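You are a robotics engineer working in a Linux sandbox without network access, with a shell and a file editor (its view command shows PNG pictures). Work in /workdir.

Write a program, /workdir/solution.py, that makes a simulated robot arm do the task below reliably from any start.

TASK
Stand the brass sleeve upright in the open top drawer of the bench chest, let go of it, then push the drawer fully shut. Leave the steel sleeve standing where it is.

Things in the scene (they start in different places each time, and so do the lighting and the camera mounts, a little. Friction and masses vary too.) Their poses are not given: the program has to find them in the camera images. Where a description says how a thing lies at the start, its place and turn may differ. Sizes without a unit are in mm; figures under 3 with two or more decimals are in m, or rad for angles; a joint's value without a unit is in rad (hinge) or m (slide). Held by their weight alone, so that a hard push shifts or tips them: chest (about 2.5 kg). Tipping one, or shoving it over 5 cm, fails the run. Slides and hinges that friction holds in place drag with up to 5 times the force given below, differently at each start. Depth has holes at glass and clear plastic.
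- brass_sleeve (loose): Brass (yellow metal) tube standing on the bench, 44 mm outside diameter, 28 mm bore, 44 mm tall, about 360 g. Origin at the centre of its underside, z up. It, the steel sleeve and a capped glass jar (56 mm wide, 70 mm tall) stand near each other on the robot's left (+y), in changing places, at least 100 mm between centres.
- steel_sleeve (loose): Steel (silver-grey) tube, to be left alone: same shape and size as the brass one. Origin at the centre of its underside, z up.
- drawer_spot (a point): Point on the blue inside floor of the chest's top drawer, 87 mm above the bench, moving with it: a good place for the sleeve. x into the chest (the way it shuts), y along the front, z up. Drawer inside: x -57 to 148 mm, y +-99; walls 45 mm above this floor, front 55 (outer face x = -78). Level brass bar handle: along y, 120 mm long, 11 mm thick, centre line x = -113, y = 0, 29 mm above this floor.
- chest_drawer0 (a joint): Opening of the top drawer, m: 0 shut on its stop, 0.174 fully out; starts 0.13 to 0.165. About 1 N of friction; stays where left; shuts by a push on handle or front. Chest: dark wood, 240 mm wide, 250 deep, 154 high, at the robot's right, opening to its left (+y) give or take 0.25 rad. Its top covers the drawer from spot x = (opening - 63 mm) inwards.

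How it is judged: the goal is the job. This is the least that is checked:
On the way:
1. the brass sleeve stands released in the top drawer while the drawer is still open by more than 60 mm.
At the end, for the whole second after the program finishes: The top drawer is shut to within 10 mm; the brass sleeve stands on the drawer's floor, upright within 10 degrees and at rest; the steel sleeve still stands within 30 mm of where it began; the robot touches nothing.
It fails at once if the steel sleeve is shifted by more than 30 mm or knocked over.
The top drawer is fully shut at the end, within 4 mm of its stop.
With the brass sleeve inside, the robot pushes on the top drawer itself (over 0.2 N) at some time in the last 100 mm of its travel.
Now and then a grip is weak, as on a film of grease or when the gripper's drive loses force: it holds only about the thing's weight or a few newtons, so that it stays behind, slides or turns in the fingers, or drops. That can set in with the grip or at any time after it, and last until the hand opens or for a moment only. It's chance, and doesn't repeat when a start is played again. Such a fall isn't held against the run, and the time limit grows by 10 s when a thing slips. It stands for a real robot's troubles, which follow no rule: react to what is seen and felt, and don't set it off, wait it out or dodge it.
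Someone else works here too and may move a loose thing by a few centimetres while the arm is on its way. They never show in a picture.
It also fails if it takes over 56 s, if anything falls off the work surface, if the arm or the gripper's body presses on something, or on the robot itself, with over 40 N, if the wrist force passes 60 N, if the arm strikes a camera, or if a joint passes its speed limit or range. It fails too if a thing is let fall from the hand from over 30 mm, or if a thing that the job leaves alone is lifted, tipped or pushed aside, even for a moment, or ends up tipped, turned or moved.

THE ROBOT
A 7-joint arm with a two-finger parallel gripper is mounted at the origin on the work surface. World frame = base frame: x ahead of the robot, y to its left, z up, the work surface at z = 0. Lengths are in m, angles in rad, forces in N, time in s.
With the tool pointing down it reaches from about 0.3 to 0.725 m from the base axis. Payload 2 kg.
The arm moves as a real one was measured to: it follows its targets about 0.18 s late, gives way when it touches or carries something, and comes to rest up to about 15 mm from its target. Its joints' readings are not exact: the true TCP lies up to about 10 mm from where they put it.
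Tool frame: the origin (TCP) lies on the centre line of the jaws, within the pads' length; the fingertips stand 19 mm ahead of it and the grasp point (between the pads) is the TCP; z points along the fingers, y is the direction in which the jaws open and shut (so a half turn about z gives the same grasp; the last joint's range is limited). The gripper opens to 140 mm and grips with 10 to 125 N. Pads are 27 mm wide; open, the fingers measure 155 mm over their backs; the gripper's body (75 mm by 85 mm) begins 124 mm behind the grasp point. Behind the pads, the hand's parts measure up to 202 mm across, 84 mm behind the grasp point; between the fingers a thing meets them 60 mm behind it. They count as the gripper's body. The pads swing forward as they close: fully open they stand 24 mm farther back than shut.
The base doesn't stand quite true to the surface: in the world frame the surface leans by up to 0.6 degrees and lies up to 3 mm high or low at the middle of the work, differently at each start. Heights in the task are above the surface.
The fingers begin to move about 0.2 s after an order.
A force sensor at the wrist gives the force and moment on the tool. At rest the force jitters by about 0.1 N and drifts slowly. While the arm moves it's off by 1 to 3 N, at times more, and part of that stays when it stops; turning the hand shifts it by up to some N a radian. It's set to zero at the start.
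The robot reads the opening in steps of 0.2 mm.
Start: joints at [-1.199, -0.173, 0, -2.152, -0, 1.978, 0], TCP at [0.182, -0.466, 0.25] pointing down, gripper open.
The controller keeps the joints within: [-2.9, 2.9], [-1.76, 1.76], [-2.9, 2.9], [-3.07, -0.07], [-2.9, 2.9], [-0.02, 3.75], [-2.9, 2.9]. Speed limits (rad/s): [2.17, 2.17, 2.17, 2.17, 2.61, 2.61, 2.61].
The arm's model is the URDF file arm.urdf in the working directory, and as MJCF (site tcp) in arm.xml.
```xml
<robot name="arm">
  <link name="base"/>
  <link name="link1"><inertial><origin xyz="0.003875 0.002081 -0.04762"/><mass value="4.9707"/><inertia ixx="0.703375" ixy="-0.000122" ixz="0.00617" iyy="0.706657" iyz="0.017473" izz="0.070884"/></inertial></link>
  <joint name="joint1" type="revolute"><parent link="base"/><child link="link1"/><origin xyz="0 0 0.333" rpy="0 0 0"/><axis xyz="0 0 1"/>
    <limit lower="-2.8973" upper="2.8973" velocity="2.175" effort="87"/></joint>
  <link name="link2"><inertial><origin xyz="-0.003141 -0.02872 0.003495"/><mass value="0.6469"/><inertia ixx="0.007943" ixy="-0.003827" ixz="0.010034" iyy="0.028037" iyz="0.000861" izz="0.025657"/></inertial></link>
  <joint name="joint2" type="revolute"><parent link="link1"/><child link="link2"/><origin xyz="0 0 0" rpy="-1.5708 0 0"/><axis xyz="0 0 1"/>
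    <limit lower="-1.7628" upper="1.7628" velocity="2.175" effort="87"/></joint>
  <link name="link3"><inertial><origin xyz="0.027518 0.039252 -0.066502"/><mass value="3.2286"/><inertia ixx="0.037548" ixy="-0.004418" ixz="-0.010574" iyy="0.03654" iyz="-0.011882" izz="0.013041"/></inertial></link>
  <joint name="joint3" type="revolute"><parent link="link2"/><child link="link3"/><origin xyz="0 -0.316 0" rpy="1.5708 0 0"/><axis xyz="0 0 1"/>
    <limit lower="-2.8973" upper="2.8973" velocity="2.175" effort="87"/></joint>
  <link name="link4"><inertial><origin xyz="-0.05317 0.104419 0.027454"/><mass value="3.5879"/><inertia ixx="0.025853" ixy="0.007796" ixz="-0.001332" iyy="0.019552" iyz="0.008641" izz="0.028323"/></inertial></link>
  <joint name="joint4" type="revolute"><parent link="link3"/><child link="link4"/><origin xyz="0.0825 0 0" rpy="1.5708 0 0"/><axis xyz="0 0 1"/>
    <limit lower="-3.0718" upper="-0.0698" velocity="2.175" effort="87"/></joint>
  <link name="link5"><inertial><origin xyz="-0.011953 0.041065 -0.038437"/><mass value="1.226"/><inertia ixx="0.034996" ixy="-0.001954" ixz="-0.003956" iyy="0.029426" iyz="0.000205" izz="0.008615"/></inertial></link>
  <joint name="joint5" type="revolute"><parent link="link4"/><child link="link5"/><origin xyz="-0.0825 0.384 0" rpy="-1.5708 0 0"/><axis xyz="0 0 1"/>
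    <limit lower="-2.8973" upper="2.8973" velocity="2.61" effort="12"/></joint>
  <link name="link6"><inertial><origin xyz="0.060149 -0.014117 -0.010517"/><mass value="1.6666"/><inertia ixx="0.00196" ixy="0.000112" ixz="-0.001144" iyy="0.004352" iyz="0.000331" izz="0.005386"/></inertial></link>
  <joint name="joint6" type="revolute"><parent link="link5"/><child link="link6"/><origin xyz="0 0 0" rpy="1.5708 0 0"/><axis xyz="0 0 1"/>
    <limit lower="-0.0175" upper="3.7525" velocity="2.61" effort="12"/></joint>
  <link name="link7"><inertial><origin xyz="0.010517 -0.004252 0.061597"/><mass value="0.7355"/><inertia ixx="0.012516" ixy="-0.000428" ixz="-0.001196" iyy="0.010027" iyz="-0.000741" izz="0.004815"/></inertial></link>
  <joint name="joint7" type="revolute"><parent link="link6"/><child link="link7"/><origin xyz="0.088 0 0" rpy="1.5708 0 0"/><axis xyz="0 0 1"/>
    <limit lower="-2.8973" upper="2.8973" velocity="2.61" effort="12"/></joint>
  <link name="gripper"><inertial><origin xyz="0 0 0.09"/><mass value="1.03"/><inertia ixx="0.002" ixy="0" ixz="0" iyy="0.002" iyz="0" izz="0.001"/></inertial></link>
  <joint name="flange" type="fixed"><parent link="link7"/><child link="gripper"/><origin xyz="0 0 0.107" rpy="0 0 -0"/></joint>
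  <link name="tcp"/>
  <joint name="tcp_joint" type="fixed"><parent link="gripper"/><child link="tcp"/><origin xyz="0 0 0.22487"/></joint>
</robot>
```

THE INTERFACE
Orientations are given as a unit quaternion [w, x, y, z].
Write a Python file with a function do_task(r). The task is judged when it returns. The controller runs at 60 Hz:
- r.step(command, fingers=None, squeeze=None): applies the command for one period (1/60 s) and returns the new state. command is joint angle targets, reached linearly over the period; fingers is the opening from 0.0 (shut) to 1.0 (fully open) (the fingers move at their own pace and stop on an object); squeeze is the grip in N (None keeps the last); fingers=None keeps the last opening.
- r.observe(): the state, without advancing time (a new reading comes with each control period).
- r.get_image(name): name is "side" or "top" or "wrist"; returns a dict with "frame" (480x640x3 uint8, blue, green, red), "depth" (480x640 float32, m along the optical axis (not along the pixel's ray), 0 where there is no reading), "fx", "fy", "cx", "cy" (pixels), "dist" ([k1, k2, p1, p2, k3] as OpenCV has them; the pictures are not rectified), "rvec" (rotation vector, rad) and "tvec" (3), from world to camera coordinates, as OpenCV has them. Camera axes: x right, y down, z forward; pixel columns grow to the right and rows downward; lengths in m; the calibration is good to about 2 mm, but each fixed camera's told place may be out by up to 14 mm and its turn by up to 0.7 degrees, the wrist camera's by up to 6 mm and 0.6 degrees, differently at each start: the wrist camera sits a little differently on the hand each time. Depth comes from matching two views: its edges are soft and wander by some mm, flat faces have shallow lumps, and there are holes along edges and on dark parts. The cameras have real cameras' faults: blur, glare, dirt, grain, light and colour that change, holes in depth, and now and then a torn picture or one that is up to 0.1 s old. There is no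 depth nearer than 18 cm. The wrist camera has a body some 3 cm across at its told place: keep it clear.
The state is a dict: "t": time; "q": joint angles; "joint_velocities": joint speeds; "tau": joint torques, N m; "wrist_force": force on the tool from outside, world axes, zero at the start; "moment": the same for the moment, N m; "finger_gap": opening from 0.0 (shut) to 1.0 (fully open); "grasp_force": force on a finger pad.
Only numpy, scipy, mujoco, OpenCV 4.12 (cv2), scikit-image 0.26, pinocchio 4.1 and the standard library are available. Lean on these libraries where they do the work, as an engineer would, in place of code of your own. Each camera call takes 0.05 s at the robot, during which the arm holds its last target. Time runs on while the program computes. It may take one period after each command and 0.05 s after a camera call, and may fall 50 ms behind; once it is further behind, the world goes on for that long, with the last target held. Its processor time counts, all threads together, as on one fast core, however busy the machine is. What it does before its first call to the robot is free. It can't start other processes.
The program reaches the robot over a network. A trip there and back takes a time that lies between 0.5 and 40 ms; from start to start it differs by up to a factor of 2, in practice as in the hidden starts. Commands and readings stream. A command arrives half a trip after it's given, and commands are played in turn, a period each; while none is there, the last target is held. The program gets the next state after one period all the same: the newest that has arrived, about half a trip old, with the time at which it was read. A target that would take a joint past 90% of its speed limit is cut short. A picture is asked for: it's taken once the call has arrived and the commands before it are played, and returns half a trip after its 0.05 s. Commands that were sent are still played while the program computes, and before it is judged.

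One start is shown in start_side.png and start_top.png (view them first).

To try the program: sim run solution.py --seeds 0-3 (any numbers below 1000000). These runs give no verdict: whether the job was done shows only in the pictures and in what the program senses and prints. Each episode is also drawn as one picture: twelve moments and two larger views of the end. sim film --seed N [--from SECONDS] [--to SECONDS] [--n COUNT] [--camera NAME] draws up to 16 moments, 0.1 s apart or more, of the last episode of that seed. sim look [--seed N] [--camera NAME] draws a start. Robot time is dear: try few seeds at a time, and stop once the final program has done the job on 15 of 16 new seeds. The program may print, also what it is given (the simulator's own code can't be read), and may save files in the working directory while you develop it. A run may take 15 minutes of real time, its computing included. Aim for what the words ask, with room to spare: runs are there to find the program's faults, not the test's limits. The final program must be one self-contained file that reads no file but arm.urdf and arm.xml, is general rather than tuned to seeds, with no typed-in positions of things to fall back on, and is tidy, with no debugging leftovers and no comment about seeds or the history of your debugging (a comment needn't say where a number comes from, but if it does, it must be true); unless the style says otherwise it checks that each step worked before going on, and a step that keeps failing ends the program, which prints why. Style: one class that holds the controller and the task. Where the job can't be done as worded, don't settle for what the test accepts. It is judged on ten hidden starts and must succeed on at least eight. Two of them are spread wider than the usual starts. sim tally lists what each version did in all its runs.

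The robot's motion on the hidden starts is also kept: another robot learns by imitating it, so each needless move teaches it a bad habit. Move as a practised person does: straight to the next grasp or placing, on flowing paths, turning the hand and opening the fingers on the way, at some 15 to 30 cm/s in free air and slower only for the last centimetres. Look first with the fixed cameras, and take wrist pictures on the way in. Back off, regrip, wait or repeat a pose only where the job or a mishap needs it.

View /workdir/start_side.png

View /workdir/start_top.png

```bash
cd /workdir; ls -la; cat arm.xml; sim --help; sim run --help; sim look --help; nproc
```

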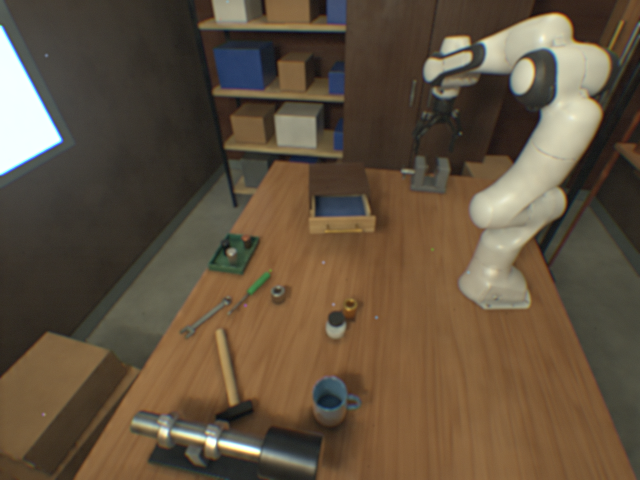

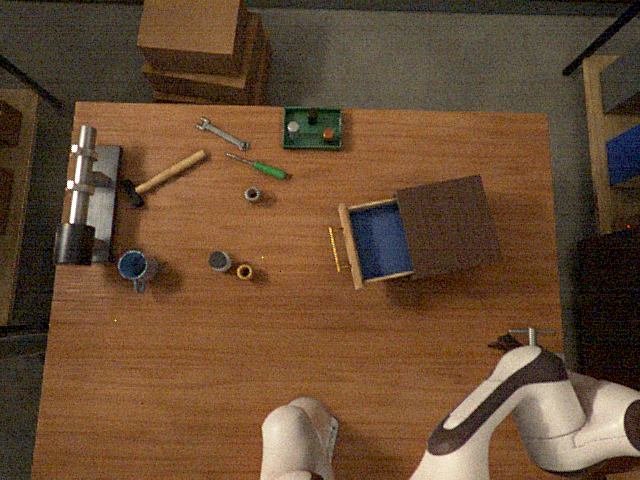

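```text
total 1008
drwxr-xr-x  3 agent agent   4096 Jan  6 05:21 .
drwxr-xr-x 23 root  root    4096 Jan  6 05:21 ..
-rw-r--r--  1 agent agent   3564 Jan  1  1970 arm.urdf
-rw-r--r--  1 agent agent   2538 Jan  1  1970 arm.xml
drwxr-xr-x  2 agent agent   4096 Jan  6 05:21 pics
-rw-r--r--  1 agent agent 386135 Jan  1  1970 start_side.png
-rw-r--r--  1 agent agent 620854 Jan  1  1970 start_top.png
<mujoco model="arm">
  <compiler angle="radian" eulerseq="XYZ"/>
  <worldbody>
    <body name="link1" pos="0 0 0.333" euler="0 0 0">
      <joint name="joint1" axis="0 0 1" range="-2.8973 2.8973" armature="0.0803"/>
      <inertial pos="0.003875 0.002081 -0.04762" mass="4.9707" fullinertia="0.703375 0.706657 0.070884 -0.000122 0.00617 0.017473"/>
      <body name="link2" pos="0 0 0" euler="-1.5708 0 0">
        <joint name="joint2" axis="0 0 1" range="-1.7628 1.7628" armature="0.0133"/>
        <inertial pos="-0.003141 -0.02872 0.003495" mass="0.6469" fullinertia="0.007943 0.028037 0.025657 -0.003827 0.010034 0.000861"/>
        <body name="link3" pos="0 -0.316 0" euler="1.5708 0 0">
          <joint name="joint3" axis="0 0 1" range="-2.8973 2.8973" armature="0.0404"/>
          <inertial pos="0.027518 0.039252 -0.066502" mass="3.2286" fullinertia="0.037548 0.03654 0.013041 -0.004418 -0.010574 -0.011882"/>
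          <body name="link4" pos="0.0825 0 0" euler="1.5708 0 0">
            <joint name="joint4" axis="0 0 1" range="-3.0718 -0.0698" armature="0.0903"/>
            <inertial pos="-0.05317 0.104419 0.027454" mass="3.5879" fullinertia="0.025853 0.019552 0.028323 0.007796 -0.001332 0.008641"/>
            <body name="link5" pos="-0.0825 0.384 0" euler="-1.5708 0 0">
              <joint name="joint5" axis="0 0 1" range="-2.8973 2.8973" armature="0.109"/>
              <inertial pos="-0.011953 0.041065 -0.038437" mass="1.226" fullinertia="0.034996 0.029426 0.008615 -0.001954 -0.003956 0.000205"/>
              <body name="link6" pos="0 0 0" euler="1.5708 0 0">
                <joint name="joint6" axis="0 0 1" range="-0.0175 3.7525" armature="0.0854"/>
                <inertial pos="0.060149 -0.014117 -0.010517" mass="1.6666" fullinertia="0.00196 0.004352 0.005386 0.000112 -0.001144 0.000331"/>
                <body name="link7" pos="0.088 0 0" euler="1.5708 0 0">
                  <joint name="joint7" axis="0 0 1" range="-2.8973 2.8973" armature="0.0305"/>
                  <inertial pos="0.010517 -0.004252 0.061597" mass="0.7355" fullinertia="0.012516 0.010027 0.004815 -0.000428 -0.001196 -0.000741"/>
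                  <body name="gripper" pos="0 0 0.107" euler="0 0 -0">
                    <inertial pos="0 0 0.090" mass="1.03" diaginertia="0.002 0.002 0.001"/>
                    <site name="tcp" pos="0 0 0.22487"/>
                  </body>
                </body>
              </body>
            </body>
          </body>
        </body>
      </body>
    </body>
  </worldbody>
</mujoco>usage: sim [-h] {run,look,film,tally} ...

positional arguments:
  {run,look,film,tally}

options:
  -h, --help            show this help message and exit
usage: sim run [-h] [--seeds SEEDS] [--film] program

positional arguments:
  program

options:
  -h, --help     show this help message and exit
  --seeds SEEDS
  --film
usage: sim look [-h] [--seed SEED] [--camera CAMERA]

options:
  -h, --help       show this help message and exit
  --seed SEED
  --camera CAMERA
4
```

```bash
cd /workdir; mkdir -p data; cat > cap.py <<'E'
import pickle, time, glob
def do_task(r):
    s=r.observe()
    d={'s':s}
    for n in ('top','side','wrist'):
        d[n]=[r.get_image(n) for _ in range(2)]
    print(s, r.observe()['t'])
    for n in ('top','side','wrist'):
        print(n,{k:v for k,v in d[n][0].items() if k not in('frame','depth')})
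    pickle.dump(d,open('data/cap_%d.pkl'%time.time_ns(),'wb'))
E
time sim run cap.py --seeds 0-5; ls data pics; sim look --seed 0 --camera wrist
```

```text
seed 0: ran (1.65 s)
  peaks (forces smoothed over 0.04 s; joint_speed as a share of its limit): {'wrist_N': 0.12, 'joint_speed': 0.0}
  printed:
    {'t': 0.0, 'q': array([-1.19901336e+00, -1.74454503e-01,  7.77405167e-05, -2.15094244e+00,
           -7.75276800e-09,  1.97811071e+00,  2.53334353e-05]), 'joint_velocities': array([-1.05090075e-03,  2.78789262e-06, -1.20536754e-03, -3.00759980e-04,
            4.28793987e-04,  1.79320352e-03, -1.68142788e-04]), 'tau': array([ -0.12731989, -25.25303187,  -0.21423771,  23.68098152,
             0.63207424,   2.50855963,   0.19275637]), 'wrist_force': array([0., 0., 0.]), 'moment': array([-0.00256587, -0.0016597 , -0.00385948]), 'grasp_force': 0.0, 'finger_gap': 0.9994285714285712} 0.35
    top {'fx': 411.67999999999995, 'fy': 411.67999999999995, 'cx': 319.5, 'cy': 239.5, 'dist': array([0., 0., 0., 0., 0.]), 'rvec': array([ 2.12183624, -2.15035264,  0.168498  ]), 'tvec': array([-0.04252279,  0.53998655,  1.13992299])}
    side {'fx': 332.2857142857143, 'fy': 332.2857142857143, 'cx': 324.6428571428571, 'cy': 240.92857142857142, 'dist': array([-0.0238,  0.    ,  0.    ,  0.    ,  0.    ]), 'rvec': array([ 0.27199744, -2.79479828,  1.2731309 ]), 'tvec': array([0.50938716, 0.15522517, 1.089756  ])}
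    wrist {'fx': 393.75, 'fy': 393.2, 'cx': 322.88, 'cy': 241.4, 'dist': array([-0.05506,  0.06144, -0.00035,  0.00123, -0.02112]), 'rvec': array([-2.87243047, -0.53914245, -0.06052653]), 'tvec': array([-0.02379011, -0.5174438 ,  0.34987289])}
seed 1: ran (1.65 s)
  peaks (forces smoothed over 0.04 s; joint_speed as a share of its limit): {'wrist_N': 0.1, 'joint_speed': 0.0}
  printed:
    {'t': 0.0, 'q': array([-1.19899716e+00, -1.74442495e-01,  1.48051591e-05, -2.15095938e+00,
            4.38560612e-06,  1.97815288e+00, -6.88575104e-06]), 'joint_velocities': array([-0.00083044,  0.00026872,  0.00096281,  0.00094496,  0.00054661,
            0.00046114,  0.00057006]), 'tau': array([  0.14317614, -25.25641715,   0.12680661,  23.75542035,
             0.70902543,   2.53079373,   0.19015348]), 'wrist_force': array([0., 0., 0.]), 'moment': array([ 0.00380857, -0.00871384,  0.00257808]), 'grasp_force': 0.0, 'finger_gap': 0.9994285714285712} 0.35
    top {'fx': 411.67999999999995, 'fy': 411.67999999999995, 'cx': 319.5, 'cy': 239.5, 'dist': array([0., 0., 0., 0., 0.]), 'rvec': array([ 2.11268827, -2.15675103,  0.16586203]), 'tvec': array([-0.01579385,  0.52426586,  1.15675505])}
    side {'fx': 332.2857142857143, 'fy': 332.2857142857143, 'cx': 324.6428571428571, 'cy': 240.92857142857142, 'dist': array([-0.0238,  0.    ,  0.    ,  0.    ,  0.    ]), 'rvec': array([ 0.20668476, -2.7913786 ,  1.27262721]), 'tvec': array([0.51357023, 0.13248851, 1.11406538])}
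    wrist {'fx': 393.75, 'fy': 393.2, 'cx': 322.88, 'cy': 241.4, 'dist': array([-0.05506,  0.06144, -0.00035,  0.00123, -0.02112]), 'rvec': array([-2.87244057, -0.53908431, -0.06053048]), 'tvec': array([-0.02378954, -0.5174434 ,  0.3498727 ])}
seed 2: ran (1.64 s)
  peaks (forces smoothed over 0.04 s; joint_speed as a share of its limit): {'wrist_N': 0.09, 'joint_speed': 0.0}
  printed:
    {'t': 0.0, 'q': array([-1.19897518e+00, -1.74438375e-01,  7.56232479e-05, -2.15094378e+00,
           -1.32407603e-05,  1.97816707e+00,  3.85113674e-06]), 'joint_velocities': array([ 6.62966485e-04, -6.46167386e-05,  7.37220172e-04, -1.14215907e-03,
            3.48665144e-04,  7.42596979e-04,  6.18860445e-04]), 'tau': array([ -0.18996069, -25.22993719,  -0.36256012,  23.683071  ,
             0.6504366 ,   2.5150698 ,   0.11144038]), 'wrist_force': array([0., 0., 0.]), 'moment': array([ 0.00095918,  0.00500409, -0.00272541]), 'grasp_force': 0.0, 'finger_gap': 0.9994285714285712} 0.3417
    top {'fx': 411.67999999999995, 'fy': 411.67999999999995, 'cx': 319.5, 'cy': 239.5, 'dist': array([0., 0., 0., 0., 0.]), 'rvec': array([ 2.15369916, -2.1275024 ,  0.20100797]), 'tvec': array([-0.05479119,  0.54157816,  1.16359434])}
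    side {'fx': 332.2857142857143, 'fy': 332.2857142857143, 'cx': 324.6428571428571, 'cy': 240.92857142857142, 'dist': array([-0.0238,  0.    ,  0.    ,  0.    ,  0.    ]), 'rvec': array([ 0.25828956, -2.78234213,  1.24965575]), 'tvec': array([0.53199924, 0.15199371, 1.12239297])}
    wrist {'fx': 393.75, 'fy': 393.2, 'cx': 322.88, 'cy': 241.4, 'dist': array([-0.05506,  0.06144, -0.00035,  0.00123, -0.02112]), 'rvec': array([-2.87242796, -0.53915668, -0.06052555]), 'tvec': array([-0.02378684, -0.51744427,  0.3498727 ])}
seed 3: ran (1.64 s)
  peaks (forces smoothed over 0.04 s; joint_speed as a share of its limit): {'wrist_N': 0.07, 'joint_speed': 0.0}
  printed:
    {'t': 0.0, 'q': array([-1.19899087e+00, -1.74446662e-01,  9.88963921e-05, -2.15094564e+00,
            2.65467855e-05,  1.97814172e+00,  9.23961654e-06]), 'joint_velocities': array([ 0.00016525,  0.000633  , -0.00018332, -0.00080987, -0.00014535,
           -0.00164982, -0.00030472]), 'tau': array([ -0.2685958 , -25.3918986 ,  -0.50830427,  23.57611396,
             0.63991206,   2.54255395,   0.20851928]), 'wrist_force': array([0., 0., 0.]), 'moment': array([-0.00253477, -0.00352379, -0.00538849]), 'grasp_force': 0.0, 'finger_gap': 0.9994285714285712} 0.3417
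    top {'fx': 411.67999999999995, 'fy': 411.67999999999995, 'cx': 319.5, 'cy': 239.5, 'dist': array([0., 0., 0., 0., 0.]), 'rvec': array([ 2.16760412, -2.11792534,  0.14829112]), 'tvec': array([-0.04033517,  0.5144274 ,  1.17102483])}
    side {'fx': 332.2857142857143, 'fy': 332.2857142857143, 'cx': 324.6428571428571, 'cy': 240.92857142857142, 'dist': array([-0.0238,  0.    ,  0.    ,  0.    ,  0.    ]), 'rvec': array([ 0.23872019, -2.75170226,  1.32390375]), 'tvec': array([0.49847098, 0.16316484, 1.10581134])}
    wrist {'fx': 393.75, 'fy': 393.2, 'cx': 322.88, 'cy': 241.4, 'dist': array([-0.05506,  0.06144, -0.00035,  0.00123, -0.02112]), 'rvec': array([-2.87241502, -0.53921388, -0.06052221]), 'tvec': array([-0.0237865 , -0.51744313,  0.34987384])}
seed 4: ran (1.66 s)
  peaks (forces smoothed over 0.04 s; joint_speed as a share of its limit): {'wrist_N': 0.08, 'joint_speed': 0.0}
  printed:
    {'t': 0.0, 'q': array([-1.19899330e+00, -1.74443413e-01,  2.68689622e-05, -2.15093341e+00,
            7.97088891e-06,  1.97814187e+00, -2.61320074e-05]), 'joint_velocities': array([-2.59324363e-04, -1.47376891e-04, -3.83860235e-04,  5.99297095e-05,
            5.43584776e-04, -3.28052468e-04, -2.36798257e-05]), 'tau': array([  0.11369802, -25.44517099,  -0.02774297,  23.66783228,
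             0.62367156,   2.60151095,   0.09156271]), 'wrist_force': array([0., 0., 0.]), 'moment': array([ 0.01000867, -0.00718865,  0.01074817]), 'grasp_force': 0.0, 'finger_gap': 0.9994285714285712} 0.3583
    top {'fx': 411.67999999999995, 'fy': 411.67999999999995, 'cx': 319.5, 'cy': 239.5, 'dist': array([0., 0., 0., 0., 0.]), 'rvec': array([ 2.13383092, -2.12013375,  0.16094878]), 'tvec': array([-0.02742903,  0.53175001,  1.1540982 ])}
    side {'fx': 332.2857142857143, 'fy': 332.2857142857143, 'cx': 324.6428571428571, 'cy': 240.92857142857142, 'dist': array([-0.0238,  0.    ,  0.    ,  0.    ,  0.    ]), 'rvec': array([ 0.19777148, -2.82500043,  1.26581483]), 'tvec': array([0.49148194, 0.1514471 , 1.11681356])}
    wrist {'fx': 393.75, 'fy': 393.2, 'cx': 322.88, 'cy': 241.4, 'dist': array([-0.05506,  0.06144, -0.00035,  0.00123, -0.02112]), 'rvec': array([-2.87243849, -0.5390931 , -0.06053006]), 'tvec': array([-0.02378798, -0.51744325,  0.34987309])}
seed 5: ran (1.65 s)
  peaks (forces smoothed over 0.04 s; joint_speed as a share of its limit): {'wrist_N': 0.08, 'joint_speed': 0.0}
  printed:
    {'t': 0.0, 'q': array([-1.19898969e+00, -1.74453677e-01,  6.18026400e-05, -2.15097042e+00,
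            1.11147540e-05,  1.97812429e+00, -3.11988939e-05]), 'joint_velocities': array([-0.00047371, -0.00121534,  0.0003103 , -0.00070739,  0.00040809,
           -0.00159876, -0.00067341]), 'tau': array([ -0.10216611, -25.24414748,  -0.24645663,  23.59157297,
             0.60243242,   2.50176005,   0.22380436]), 'wrist_force': array([0., 0., 0.]), 'moment': array([-0.00084585,  0.00226407,  0.00362932]), 'grasp_force': 0.0, 'finger_gap': 0.9994285714285712} 0.35
    top {'fx': 411.67999999999995, 'fy': 411.67999999999995, 'cx': 319.5, 'cy': 239.5, 'dist': array([0., 0., 0., 0., 0.]), 'rvec': array([ 2.12137951, -2.16588963,  0.17950778]), 'tvec': array([-0.03649424,  0.52430467,  1.14363238])}
    side {'fx': 332.2857142857143, 'fy': 332.2857142857143, 'cx': 324.6428571428571, 'cy': 240.92857142857142, 'dist': array([-0.0238,  0.    ,  0.    ,  0.    ,  0.    ]), 'rvec': array([ 0.21112296, -2.76947743,  1.26431475]), 'tvec': array([0.50940071, 0.14756745, 1.1070945 ])}
    wrist {'fx': 393.75, 'fy': 393.2, 'cx': 322.88, 'cy': 241.4, 'dist': array([-0.05506,  0.06144, -0.00035,  0.00123, -0.02112]), 'rvec': array([-2.87243035, -0.53915029, -0.06052582]), 'tvec': array([-0.02378896, -0.51744413,  0.34987285])}
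6 run
data:
cap_1799212903189188962.pkl
cap_1799212903241441839.pkl
cap_1799212903245015919.pkl
cap_1799212903281944507.pkl
cap_1799212908063776152.pkl
cap_1799212908286454329.pkl

pics:
picture: /workdir/pics/look_1.png

real	0m11.480s
user	0m0.025s
sys	0m0.004s
```

```bash
cd /workdir; cat > v.py <<'E'
import pickle,glob,cv2,numpy as np
from scipy.spatial.transform import Rotation as Ro
fs=sorted(glob.glob('data/cap*'))
D=[pickle.load(open(f,'rb')) for f in fs]
def cloud(im):
    K=np.array([[im['fx'],0,im['cx']],[0,im['fy'],im['cy']],[0,0,1]])
    u,v=np.meshgrid(np.arange(640.),np.arange(480.))
    n=cv2.undistortPoints(np.stack([u,v],-1).reshape(-1,1,2),K,im['dist']).reshape(480,640,2)
    P=np.concatenate([n,np.ones((480,640,1))],-1)*im['depth'][...,None]
    R=cv2.Rodrigues(im['rvec'])[0]
    return (P-im['tvec'])@R
def hm(im,lo=-.02,hi=.18):
    P=cloud(im); c=cv2.applyColorMap(np.clip((P[...,2]-lo)/(hi-lo)*255,0,255).astype('u1'),cv2.COLORMAP_TURBO); c[im['depth']==0]=0; return c
if __name__=='__main__':
  rows=[]
  for d in D:
    im=d['top'][0]; rows.append(np.hstack([im['frame'][80:380,100:560],hm(im)[80:380,100:560]]))
  cv2.imwrite('pics/a.png',np.vstack([np.hstack(rows[i:i+2]) for i in (0,2,4)]))
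  d=D[0]
  cv2.imwrite('pics/b.png',np.vstack([np.hstack([d[n][0]['frame'],hm(d[n][0])]) for n in('side','wrist')]))
  for n in ('top','side','wrist'):
    im=d[n][0];R=cv2.Rodrigues(im['rvec'])[0];print(n,-R.T@im['tvec'],'\n',R.T)
  import mujoco
  m=mujoco.MjModel.from_xml_path('arm.xml');dd=mujoco.MjData(m);dd.qpos[:]=d['s']['q'];mujoco.mj_forward(m,dd)
  Rt=dd.site_xmat[0].reshape(3,3);print(dd.site_xpos,Rt);print(Rt.T@(-R.T@im['tvec']-dd.site_xpos[0]),'\n',Rt.T@R.T)
E
python3 v.py
```

View /workdir/pics/a.png

View /workdir/pics/b.png

```text
top [ 0.33757384 -0.02830005  1.23915446] 
 [[ 0.01066383 -0.985542    0.16909541]
 [-0.99977239 -0.01363344 -0.01641044]
 [ 0.01847853 -0.16888193 -0.98546306]]
side [0.38166582 0.82373506 0.8612102 ] 
 [[-0.98253792 -0.12028615  0.14195237]
 [-0.18601083  0.65298847 -0.7341703 ]
 [-0.00438274 -0.74775484 -0.66396046]]
wrist [ 0.17712964 -0.38990164  0.45533185] 
 [[ 9.31924811e-01  3.53680165e-01  8.01653769e-02]
 [ 3.62651464e-01 -9.09022602e-01 -2.05333447e-01]
 [ 2.49772032e-04  2.20427425e-01 -9.75403346e-01]]
[[ 0.18181596 -0.46614081  0.25104887]] [[ 3.63384120e-01 -9.31639220e-01  5.87004675e-04]
 [-9.31637923e-01 -3.63384594e-01 -1.55462272e-03]
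 [ 1.66165595e-03  1.80493931e-05 -9.99998619e-01]]
[-0.07239079 -0.02333449 -0.20440397] 
 [[ 7.87235990e-04  9.75767959e-01  2.18806467e-01]
 [-9.99999655e-01  8.26474817e-04 -8.78032900e-05]
 [-2.66513672e-04 -2.18806322e-01  9.75768273e-01]]
```

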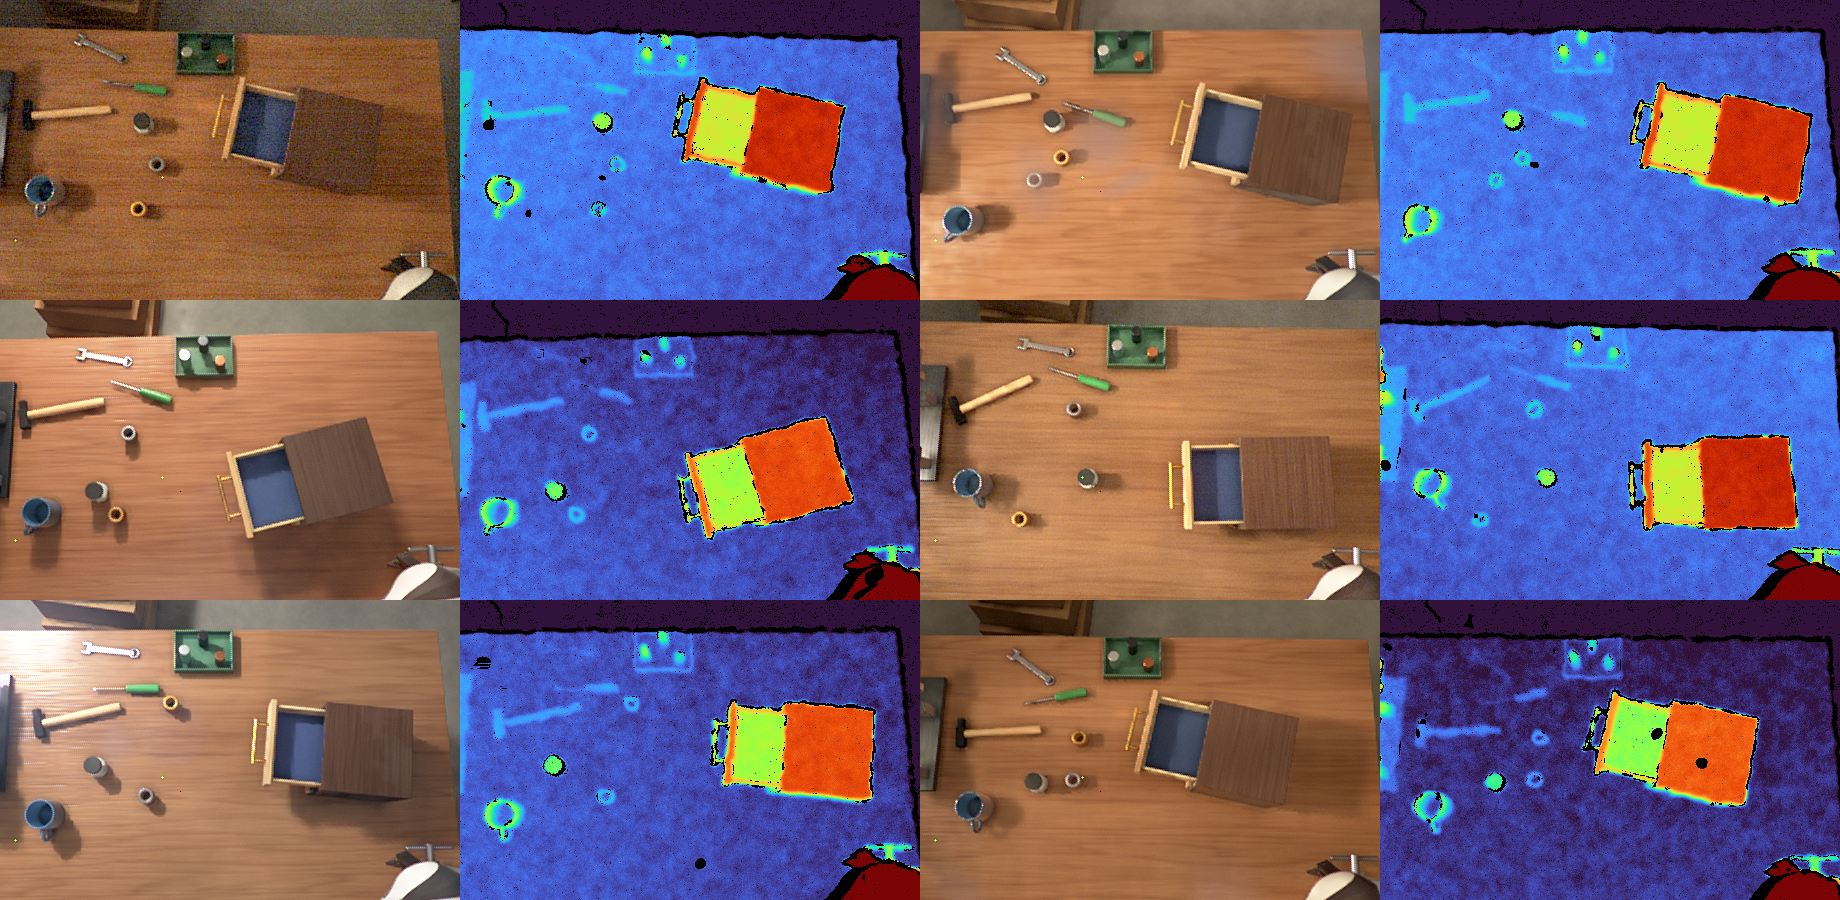

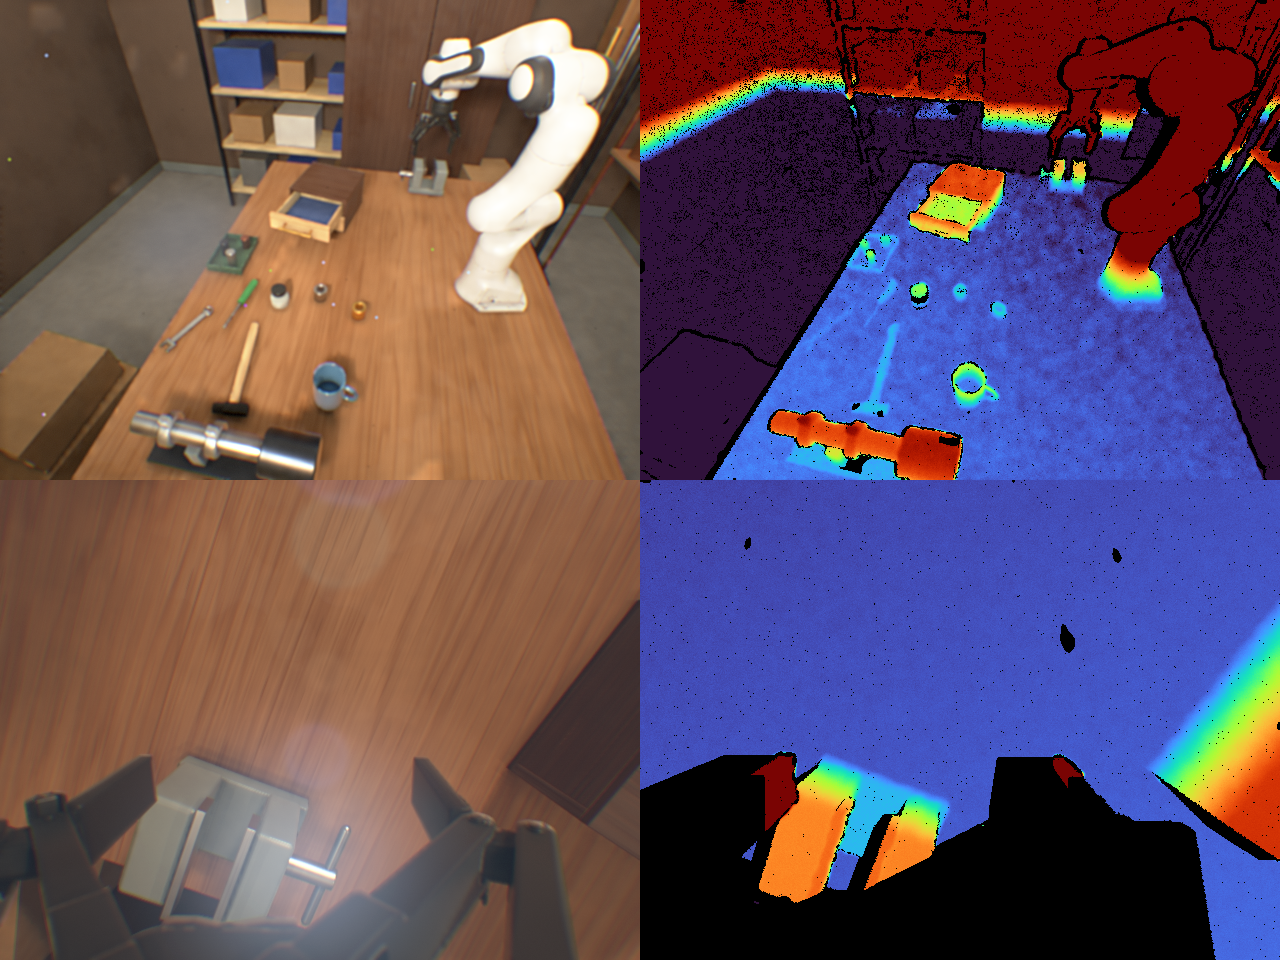

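```bash
cd /workdir; cat > v2.py <<'E'
from v import *
def ortho(im,z,res=.001,x=(.25,.8),y=(0,.45)):
    X,Y=np.meshgrid(np.arange(*x,res),np.arange(*y,res))
    K=np.array([[im['fx'],0,im['cx']],[0,im['fy'],im['cy']],[0,0,1]])
    uv=cv2.projectPoints(np.stack([X,Y,X*0+z],-1).reshape(-1,3),im['rvec'],im['tvec'],K,im['dist'])[0].reshape(*X.shape,2).astype('f4')
    return cv2.remap(im['frame'],uv,None,cv2.INTER_CUBIC),cv2.remap(hm(im,-.02,.07),uv,None,cv2.INTER_NEAREST)
rows=[np.hstack([*ortho(d['top'][0],.044,.0013),*ortho(d['side'][0],.044,.0013)]) for d in D]
cv2.imwrite('pics/a.png',np.vstack(rows))
for d in D:
  a,b=d['top'];print(np.median(abs(a['depth']-b['depth'])), np.std(a['frame'].astype(float)-b['frame']))
E
python3 v2.py
```

View /workdir/pics/a.png

```text
0.0035527945 15.271107352835374
0.0033599138 2.1081181312064863
0.003584981 2.387421737213435
0.0034883022 5.82380978086743
0.0034548044 2.0833257302918335
0.0036526918 7.332645082789241
```

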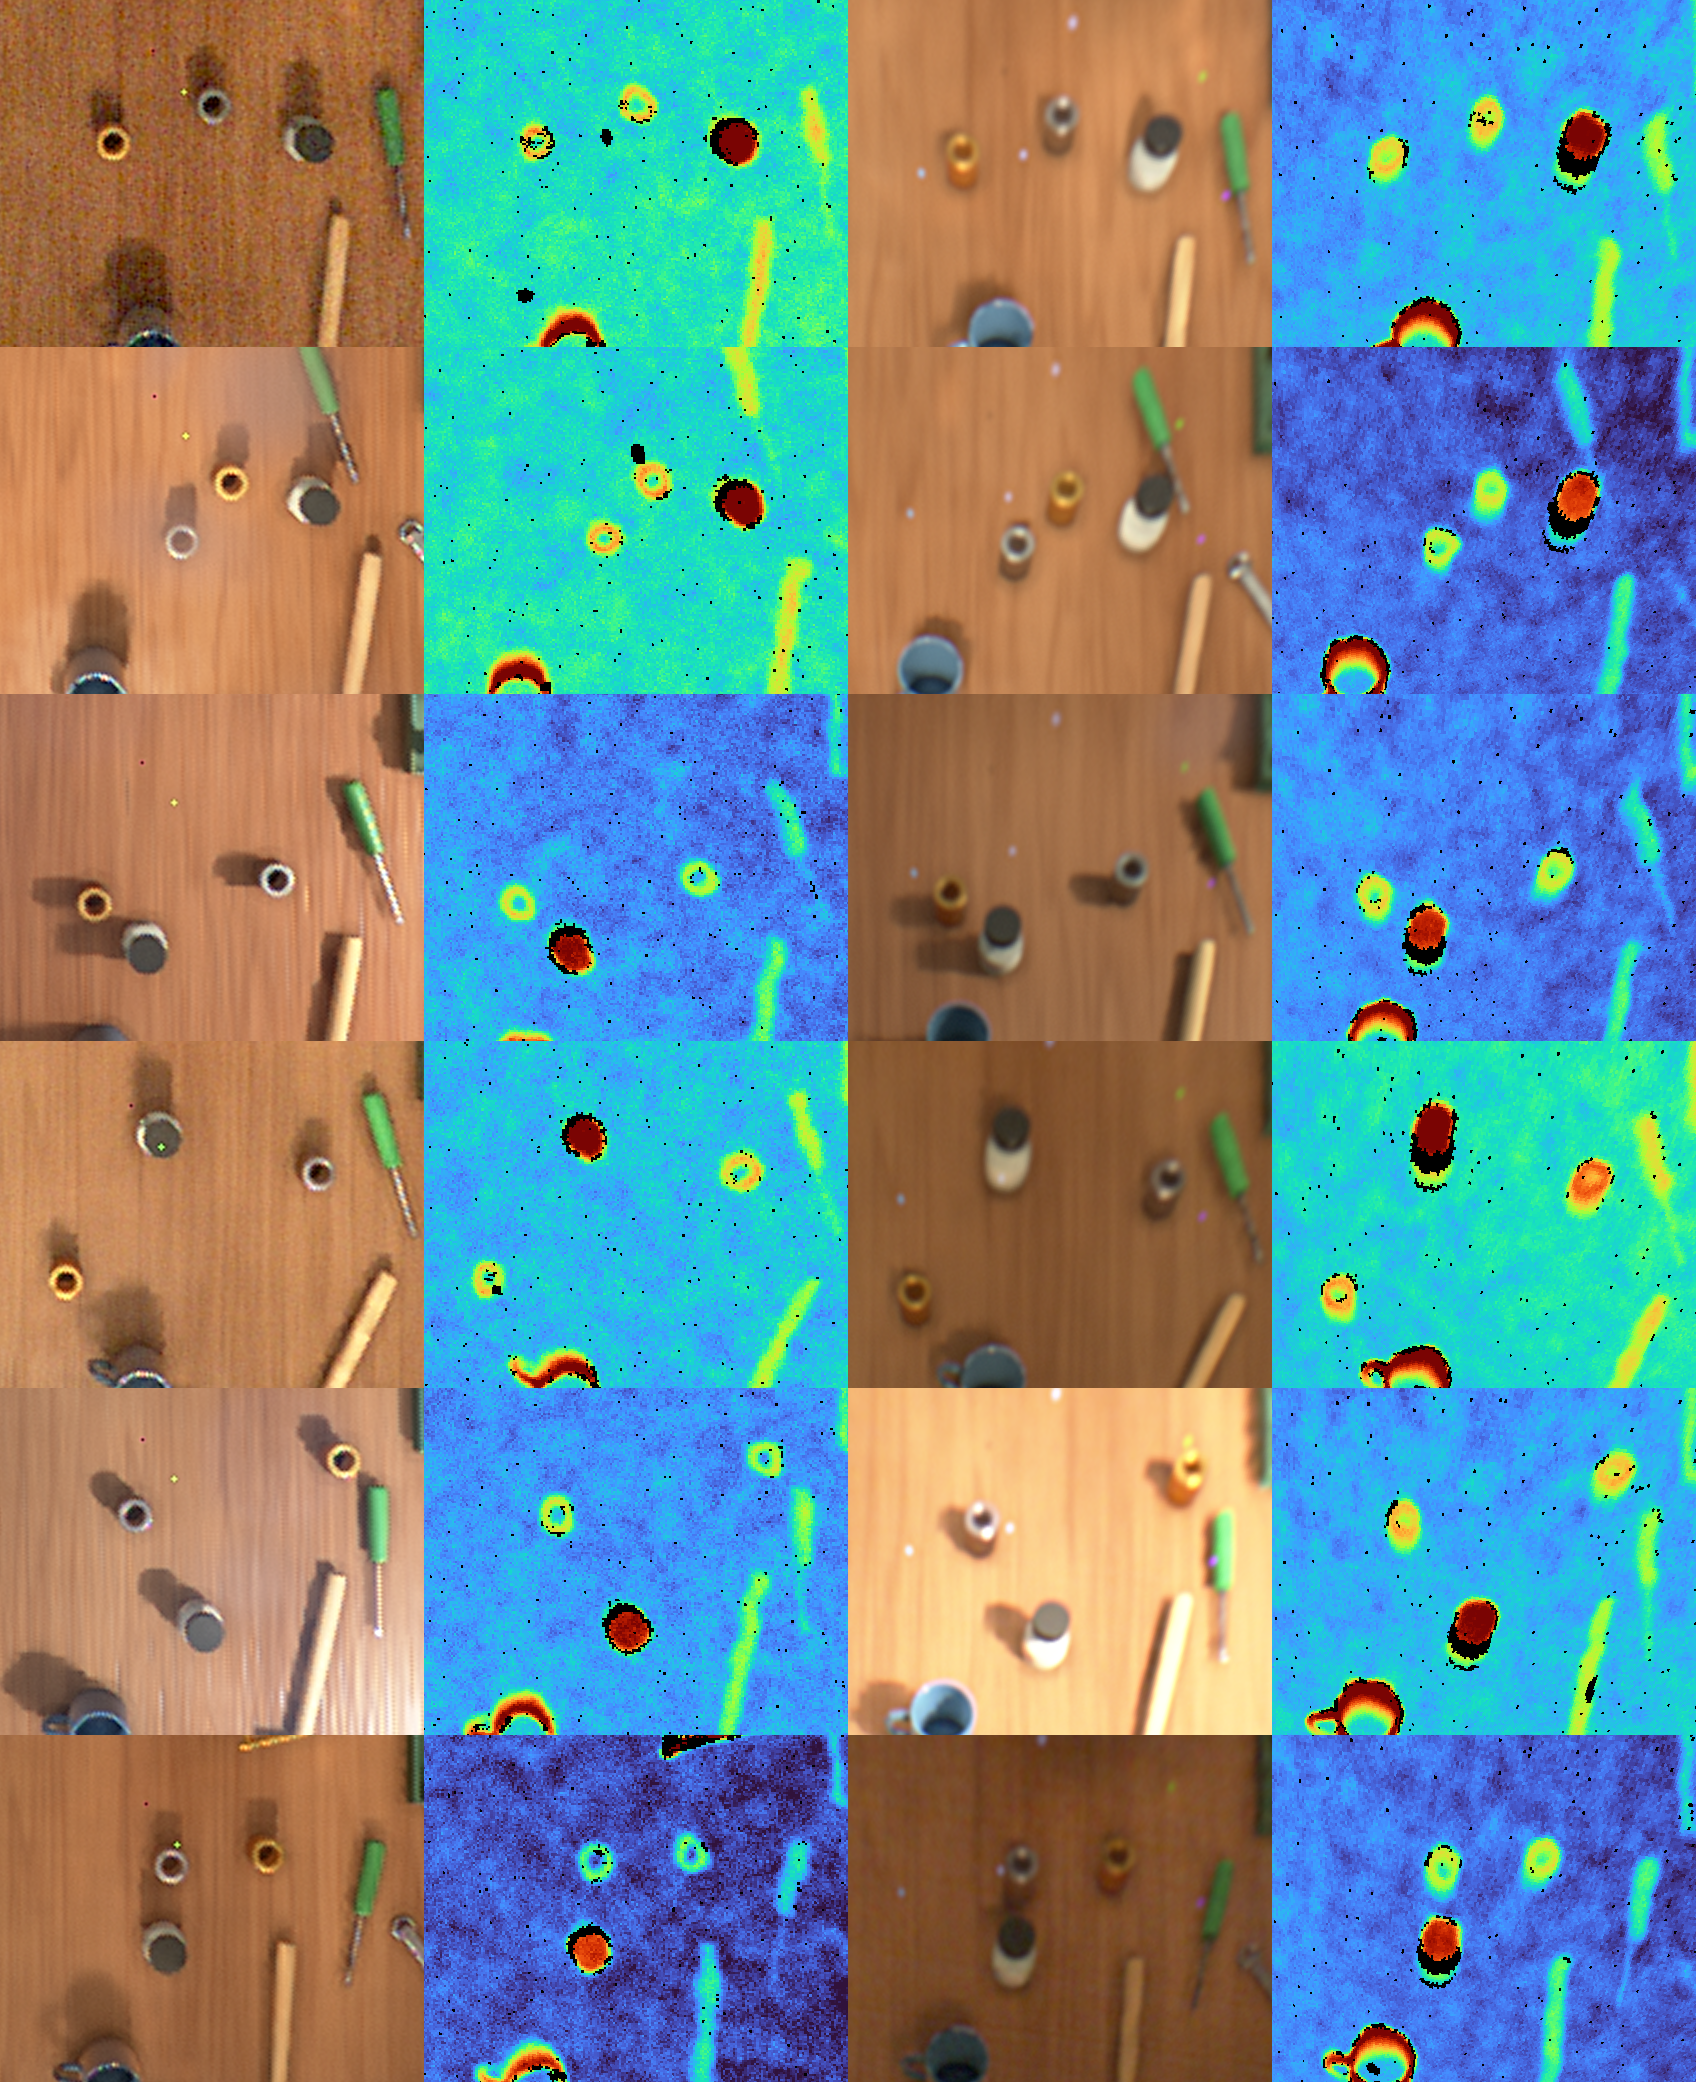

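```bash
cd /workdir; cat > ov.py <<'E'
import cv2,numpy as np,time
from scipy import ndimage
def cloud(im,st=1):
    K=np.array([[im['fx'],0,im['cx']],[0,im['fy'],im['cy']],[0,0,1]])
    u,v=np.meshgrid(np.arange(0,640.,st),np.arange(0,480.,st))
    n=cv2.undistortPoints(np.stack([u,v],-1).reshape(-1,1,2),K,im['dist']).reshape(*u.shape,2)
    P=np.concatenate([n,np.ones((*u.shape,1))],-1)*im['depth'][::st,::st,None]
    R=cv2.Rodrigues(im['rvec'])[0]
    return (P-im['tvec'])@R
def overview(im):
    P=cloud(im); ok=im['depth']>0
    Q=P[::6,::6][ok[::6,::6]]; Q=Q[(abs(Q[:,2])<.05)&(Q[:,0]>.15)]
    c=np.array([0,0,np.median(Q[:,2])]);A=np.c_[Q[:,:2],np.ones(len(Q))]
    for tol in(.03,.012,.008):
        k=abs(A@c-Q[:,2])<tol; c=np.linalg.lstsq(A[k],Q[k,2],rcond=None)[0]
    h=P[...,2]-P[...,0]*c[0]-P[...,1]*c[1]-c[2]
    hs=cv2.GaussianBlur(h*ok,(0,0),1.5)/(cv2.GaussianBlur(ok*1.,(0,0),1.5)+1e-6)
    lab,n=ndimage.label(hs>.010)
    f=im['frame'].astype(float);out=[]
    for i,sl in enumerate(ndimage.find_objects(lab)):
        m=(lab[sl]==i+1)&ok[sl]
        if not 60<m.sum()<600: continue
        p=P[sl][m];sd=np.sqrt(np.linalg.eigvalsh(np.cov(p[:,:2].T)));b,g,r=f[sl][m].mean(0)
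        if .25<p[:,0].mean()<.8 and p[:,1].mean()>0: out.append((p.mean(0),sd,np.percentile(hs[sl][m],90),(g-b)/(r+g+b)))
    blue=ok&(abs(h-.087)<.012)&(f[...,0]>f[...,2]*1.1)&(P[...,1]<.1)&(P[...,0]>.25)
    return out,np.median(P[blue],0),c
if __name__=='__main__':
  from v import D
  np.set_printoptions(precision=3,suppress=True)
  for d in D:
    o,b,c=overview(d['top'][0]);print(b,c)
    for x in o: print('   ',*[np.round(y,3) for y in x])
E
python3 ov.py
cat > probe.py <<'E'
import pickle,time,numpy as np,mujoco,sys
sys.path.insert(0,'/workdir')
from scipy.spatial.transform import Rotation as Ro
E
sed '/__main__/,$d' ov.py >> probe.py
cat >> probe.py <<'E'
def do_task(r):
    m=mujoco.MjModel.from_xml_path('arm.xml');d=mujoco.MjData(m)
    def fk(q):
        d.qpos[:]=q;mujoco.mj_kinematics(m,d);mujoco.mj_comPos(m,d);return d.site_xpos[0].copy(),d.site_xmat[0].reshape(3,3).copy()
    def ik(q,x):
        Rt=Ro.from_euler('ZX',[x[3],np.pi]).as_matrix();q=q.copy()
        for _ in range(3):
            p,R=fk(q);J=np.zeros((6,7));mujoco.mj_jacSite(m,d,J[:3],J[3:],0)
            e=np.r_[x[:3]-p,Ro.from_matrix(Rt@R.T).as_rotvec()]
            J=np.vstack([J,np.eye(7)[2]]);q+=np.linalg.solve(J,np.r_[e,-q[2]])
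        return q
    s=r.observe();L=[];I=[]
    top=r.get_image('top');I.append(('w0',s,r.get_image('wrist')))
    o,b,c=overview(top)
    o=[x for x in o if x[2]<.04 and x[1][1]<.018];br=max(o,key=lambda x:x[3])[0]
    st=dict(q=s['q'].copy(),x=np.r_[fk(s['q'])[0],-1.199])
    def go(x,T,f=None,pics=(),hold=30,name=''):
        x0=st['x'];N=int(T*60)
        for i in range(N+hold):
            u=min(1,(i+1)/N);st['x']=x0+(np.array(x)-x0)*(1-np.cos(np.pi*u))/2
            st['q']=ik(st['q'],st['x']);s=r.step(st['q'],f,40);L.append((st['x'],st['q'],s))
            if i in [int(p*N) for p in pics]: I.append((name+'m',s,r.get_image('wrist')))
        I.append((name,s,r.get_image('wrist')))
    go([br[0],br[1],.22,1.57],3.6,.65,pics=(.8,),name='hi',hold=50)
    go([br[0],br[1],.14,1.57],.7,name='mid')
    go([br[0],br[1],.095,1.57],.6,name='low')
    go([br[0],br[1]+.02,.21,1.57],.8,.315,name='up')
    go([b[0],b[1]+.13,.21,1.57],1.5,name='front',pics=(.6,))
    go([b[0],b[1],.21,1.57],1,name='over')
    go([b[0],b[1]-.03,.21,1.57],.5,0.1,name='closed')
    pickle.dump((top,L,I),open('data/probe_%d.pkl'%time.time_ns(),'wb'))
E
sim run probe.py --seeds 0-1
```

```text
[ 0.632 -0.175  0.093] [0.006 0.009 0.004]
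    [0.763 0.167 0.029] [0.008 0.026] 0.023 0.237
    [0.654 0.182 0.062] [0.014 0.02 ] 0.067 0.094
    [0.529 0.135 0.03 ] [0.012 0.014] 0.024 0.078
    [0.393 0.185 0.032] [0.01  0.014] 0.029 0.181
[ 0.596 -0.29   0.092] [-0.003  0.008  0.008]
    [0.66  0.2   0.059] [0.015 0.019] 0.066 0.063
    [0.669 0.038 0.026] [0.009 0.03 ] 0.023 0.124
    [0.548 0.175 0.032] [0.013 0.014] 0.03 0.146
    [0.485 0.251 0.032] [0.012 0.013] 0.028 0.042
[ 0.433 -0.162  0.082] [-0.012  0.009  0.001]
    [0.735 0.17  0.011] [0.007 0.028] 0.02 0.141
    [0.614 0.245 0.018] [0.012 0.015] 0.027 0.032
    [0.444 0.335 0.053] [0.012 0.021] 0.071 0.043
    [0.372 0.278 0.021] [0.013 0.015] 0.029 0.128
[ 0.439 -0.248  0.093] [ 0.008 -0.005  0.   ]
    [0.753 0.117 0.024] [0.007 0.03 ] 0.02 0.228
    [0.667 0.172 0.028] [0.015 0.015] 0.029 0.068
    [0.46  0.127 0.06 ] [0.012 0.018] 0.072 0.079
    [0.331 0.314 0.025] [0.012 0.015] 0.03 0.167
[ 0.548 -0.27   0.081] [-0.002  0.009 -0.003]
    [0.752 0.183 0.016] [0.008 0.028] 0.024 0.135
    [0.701 0.094 0.019] [0.012 0.014] 0.027 0.098
    [0.514 0.313 0.056] [0.014 0.018] 0.068 0.006
    [0.424 0.168 0.021] [0.012 0.015] 0.029 0.017
[ 0.581 -0.128  0.074] [-0.008  0.002 -0.009]
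    [0.742 0.189 0.005] [0.008 0.028] 0.022 0.224
    [0.603 0.159 0.009] [0.012 0.016] 0.027 0.188
    [0.465 0.282 0.039] [0.015 0.018] 0.07 0.073
    [0.477 0.172 0.01 ] [0.014 0.015] 0.027 0.071
seed 0: ran (14.55 s)
  peaks (forces smoothed over 0.04 s; joint_speed as a share of its limit): {'wrist_N': 2.24, 'joint_speed': 0.37}
seed 1: ran (14.55 s)
  peaks (forces smoothed over 0.04 s; joint_speed as a share of its limit): {'wrist_N': 2.16, 'joint_speed': 0.52}
seed 0 drawn, picture: /workdir/pics/film_8_0.png
seed 1 drawn, picture: /workdir/pics/film_8_1.png
2 run
```

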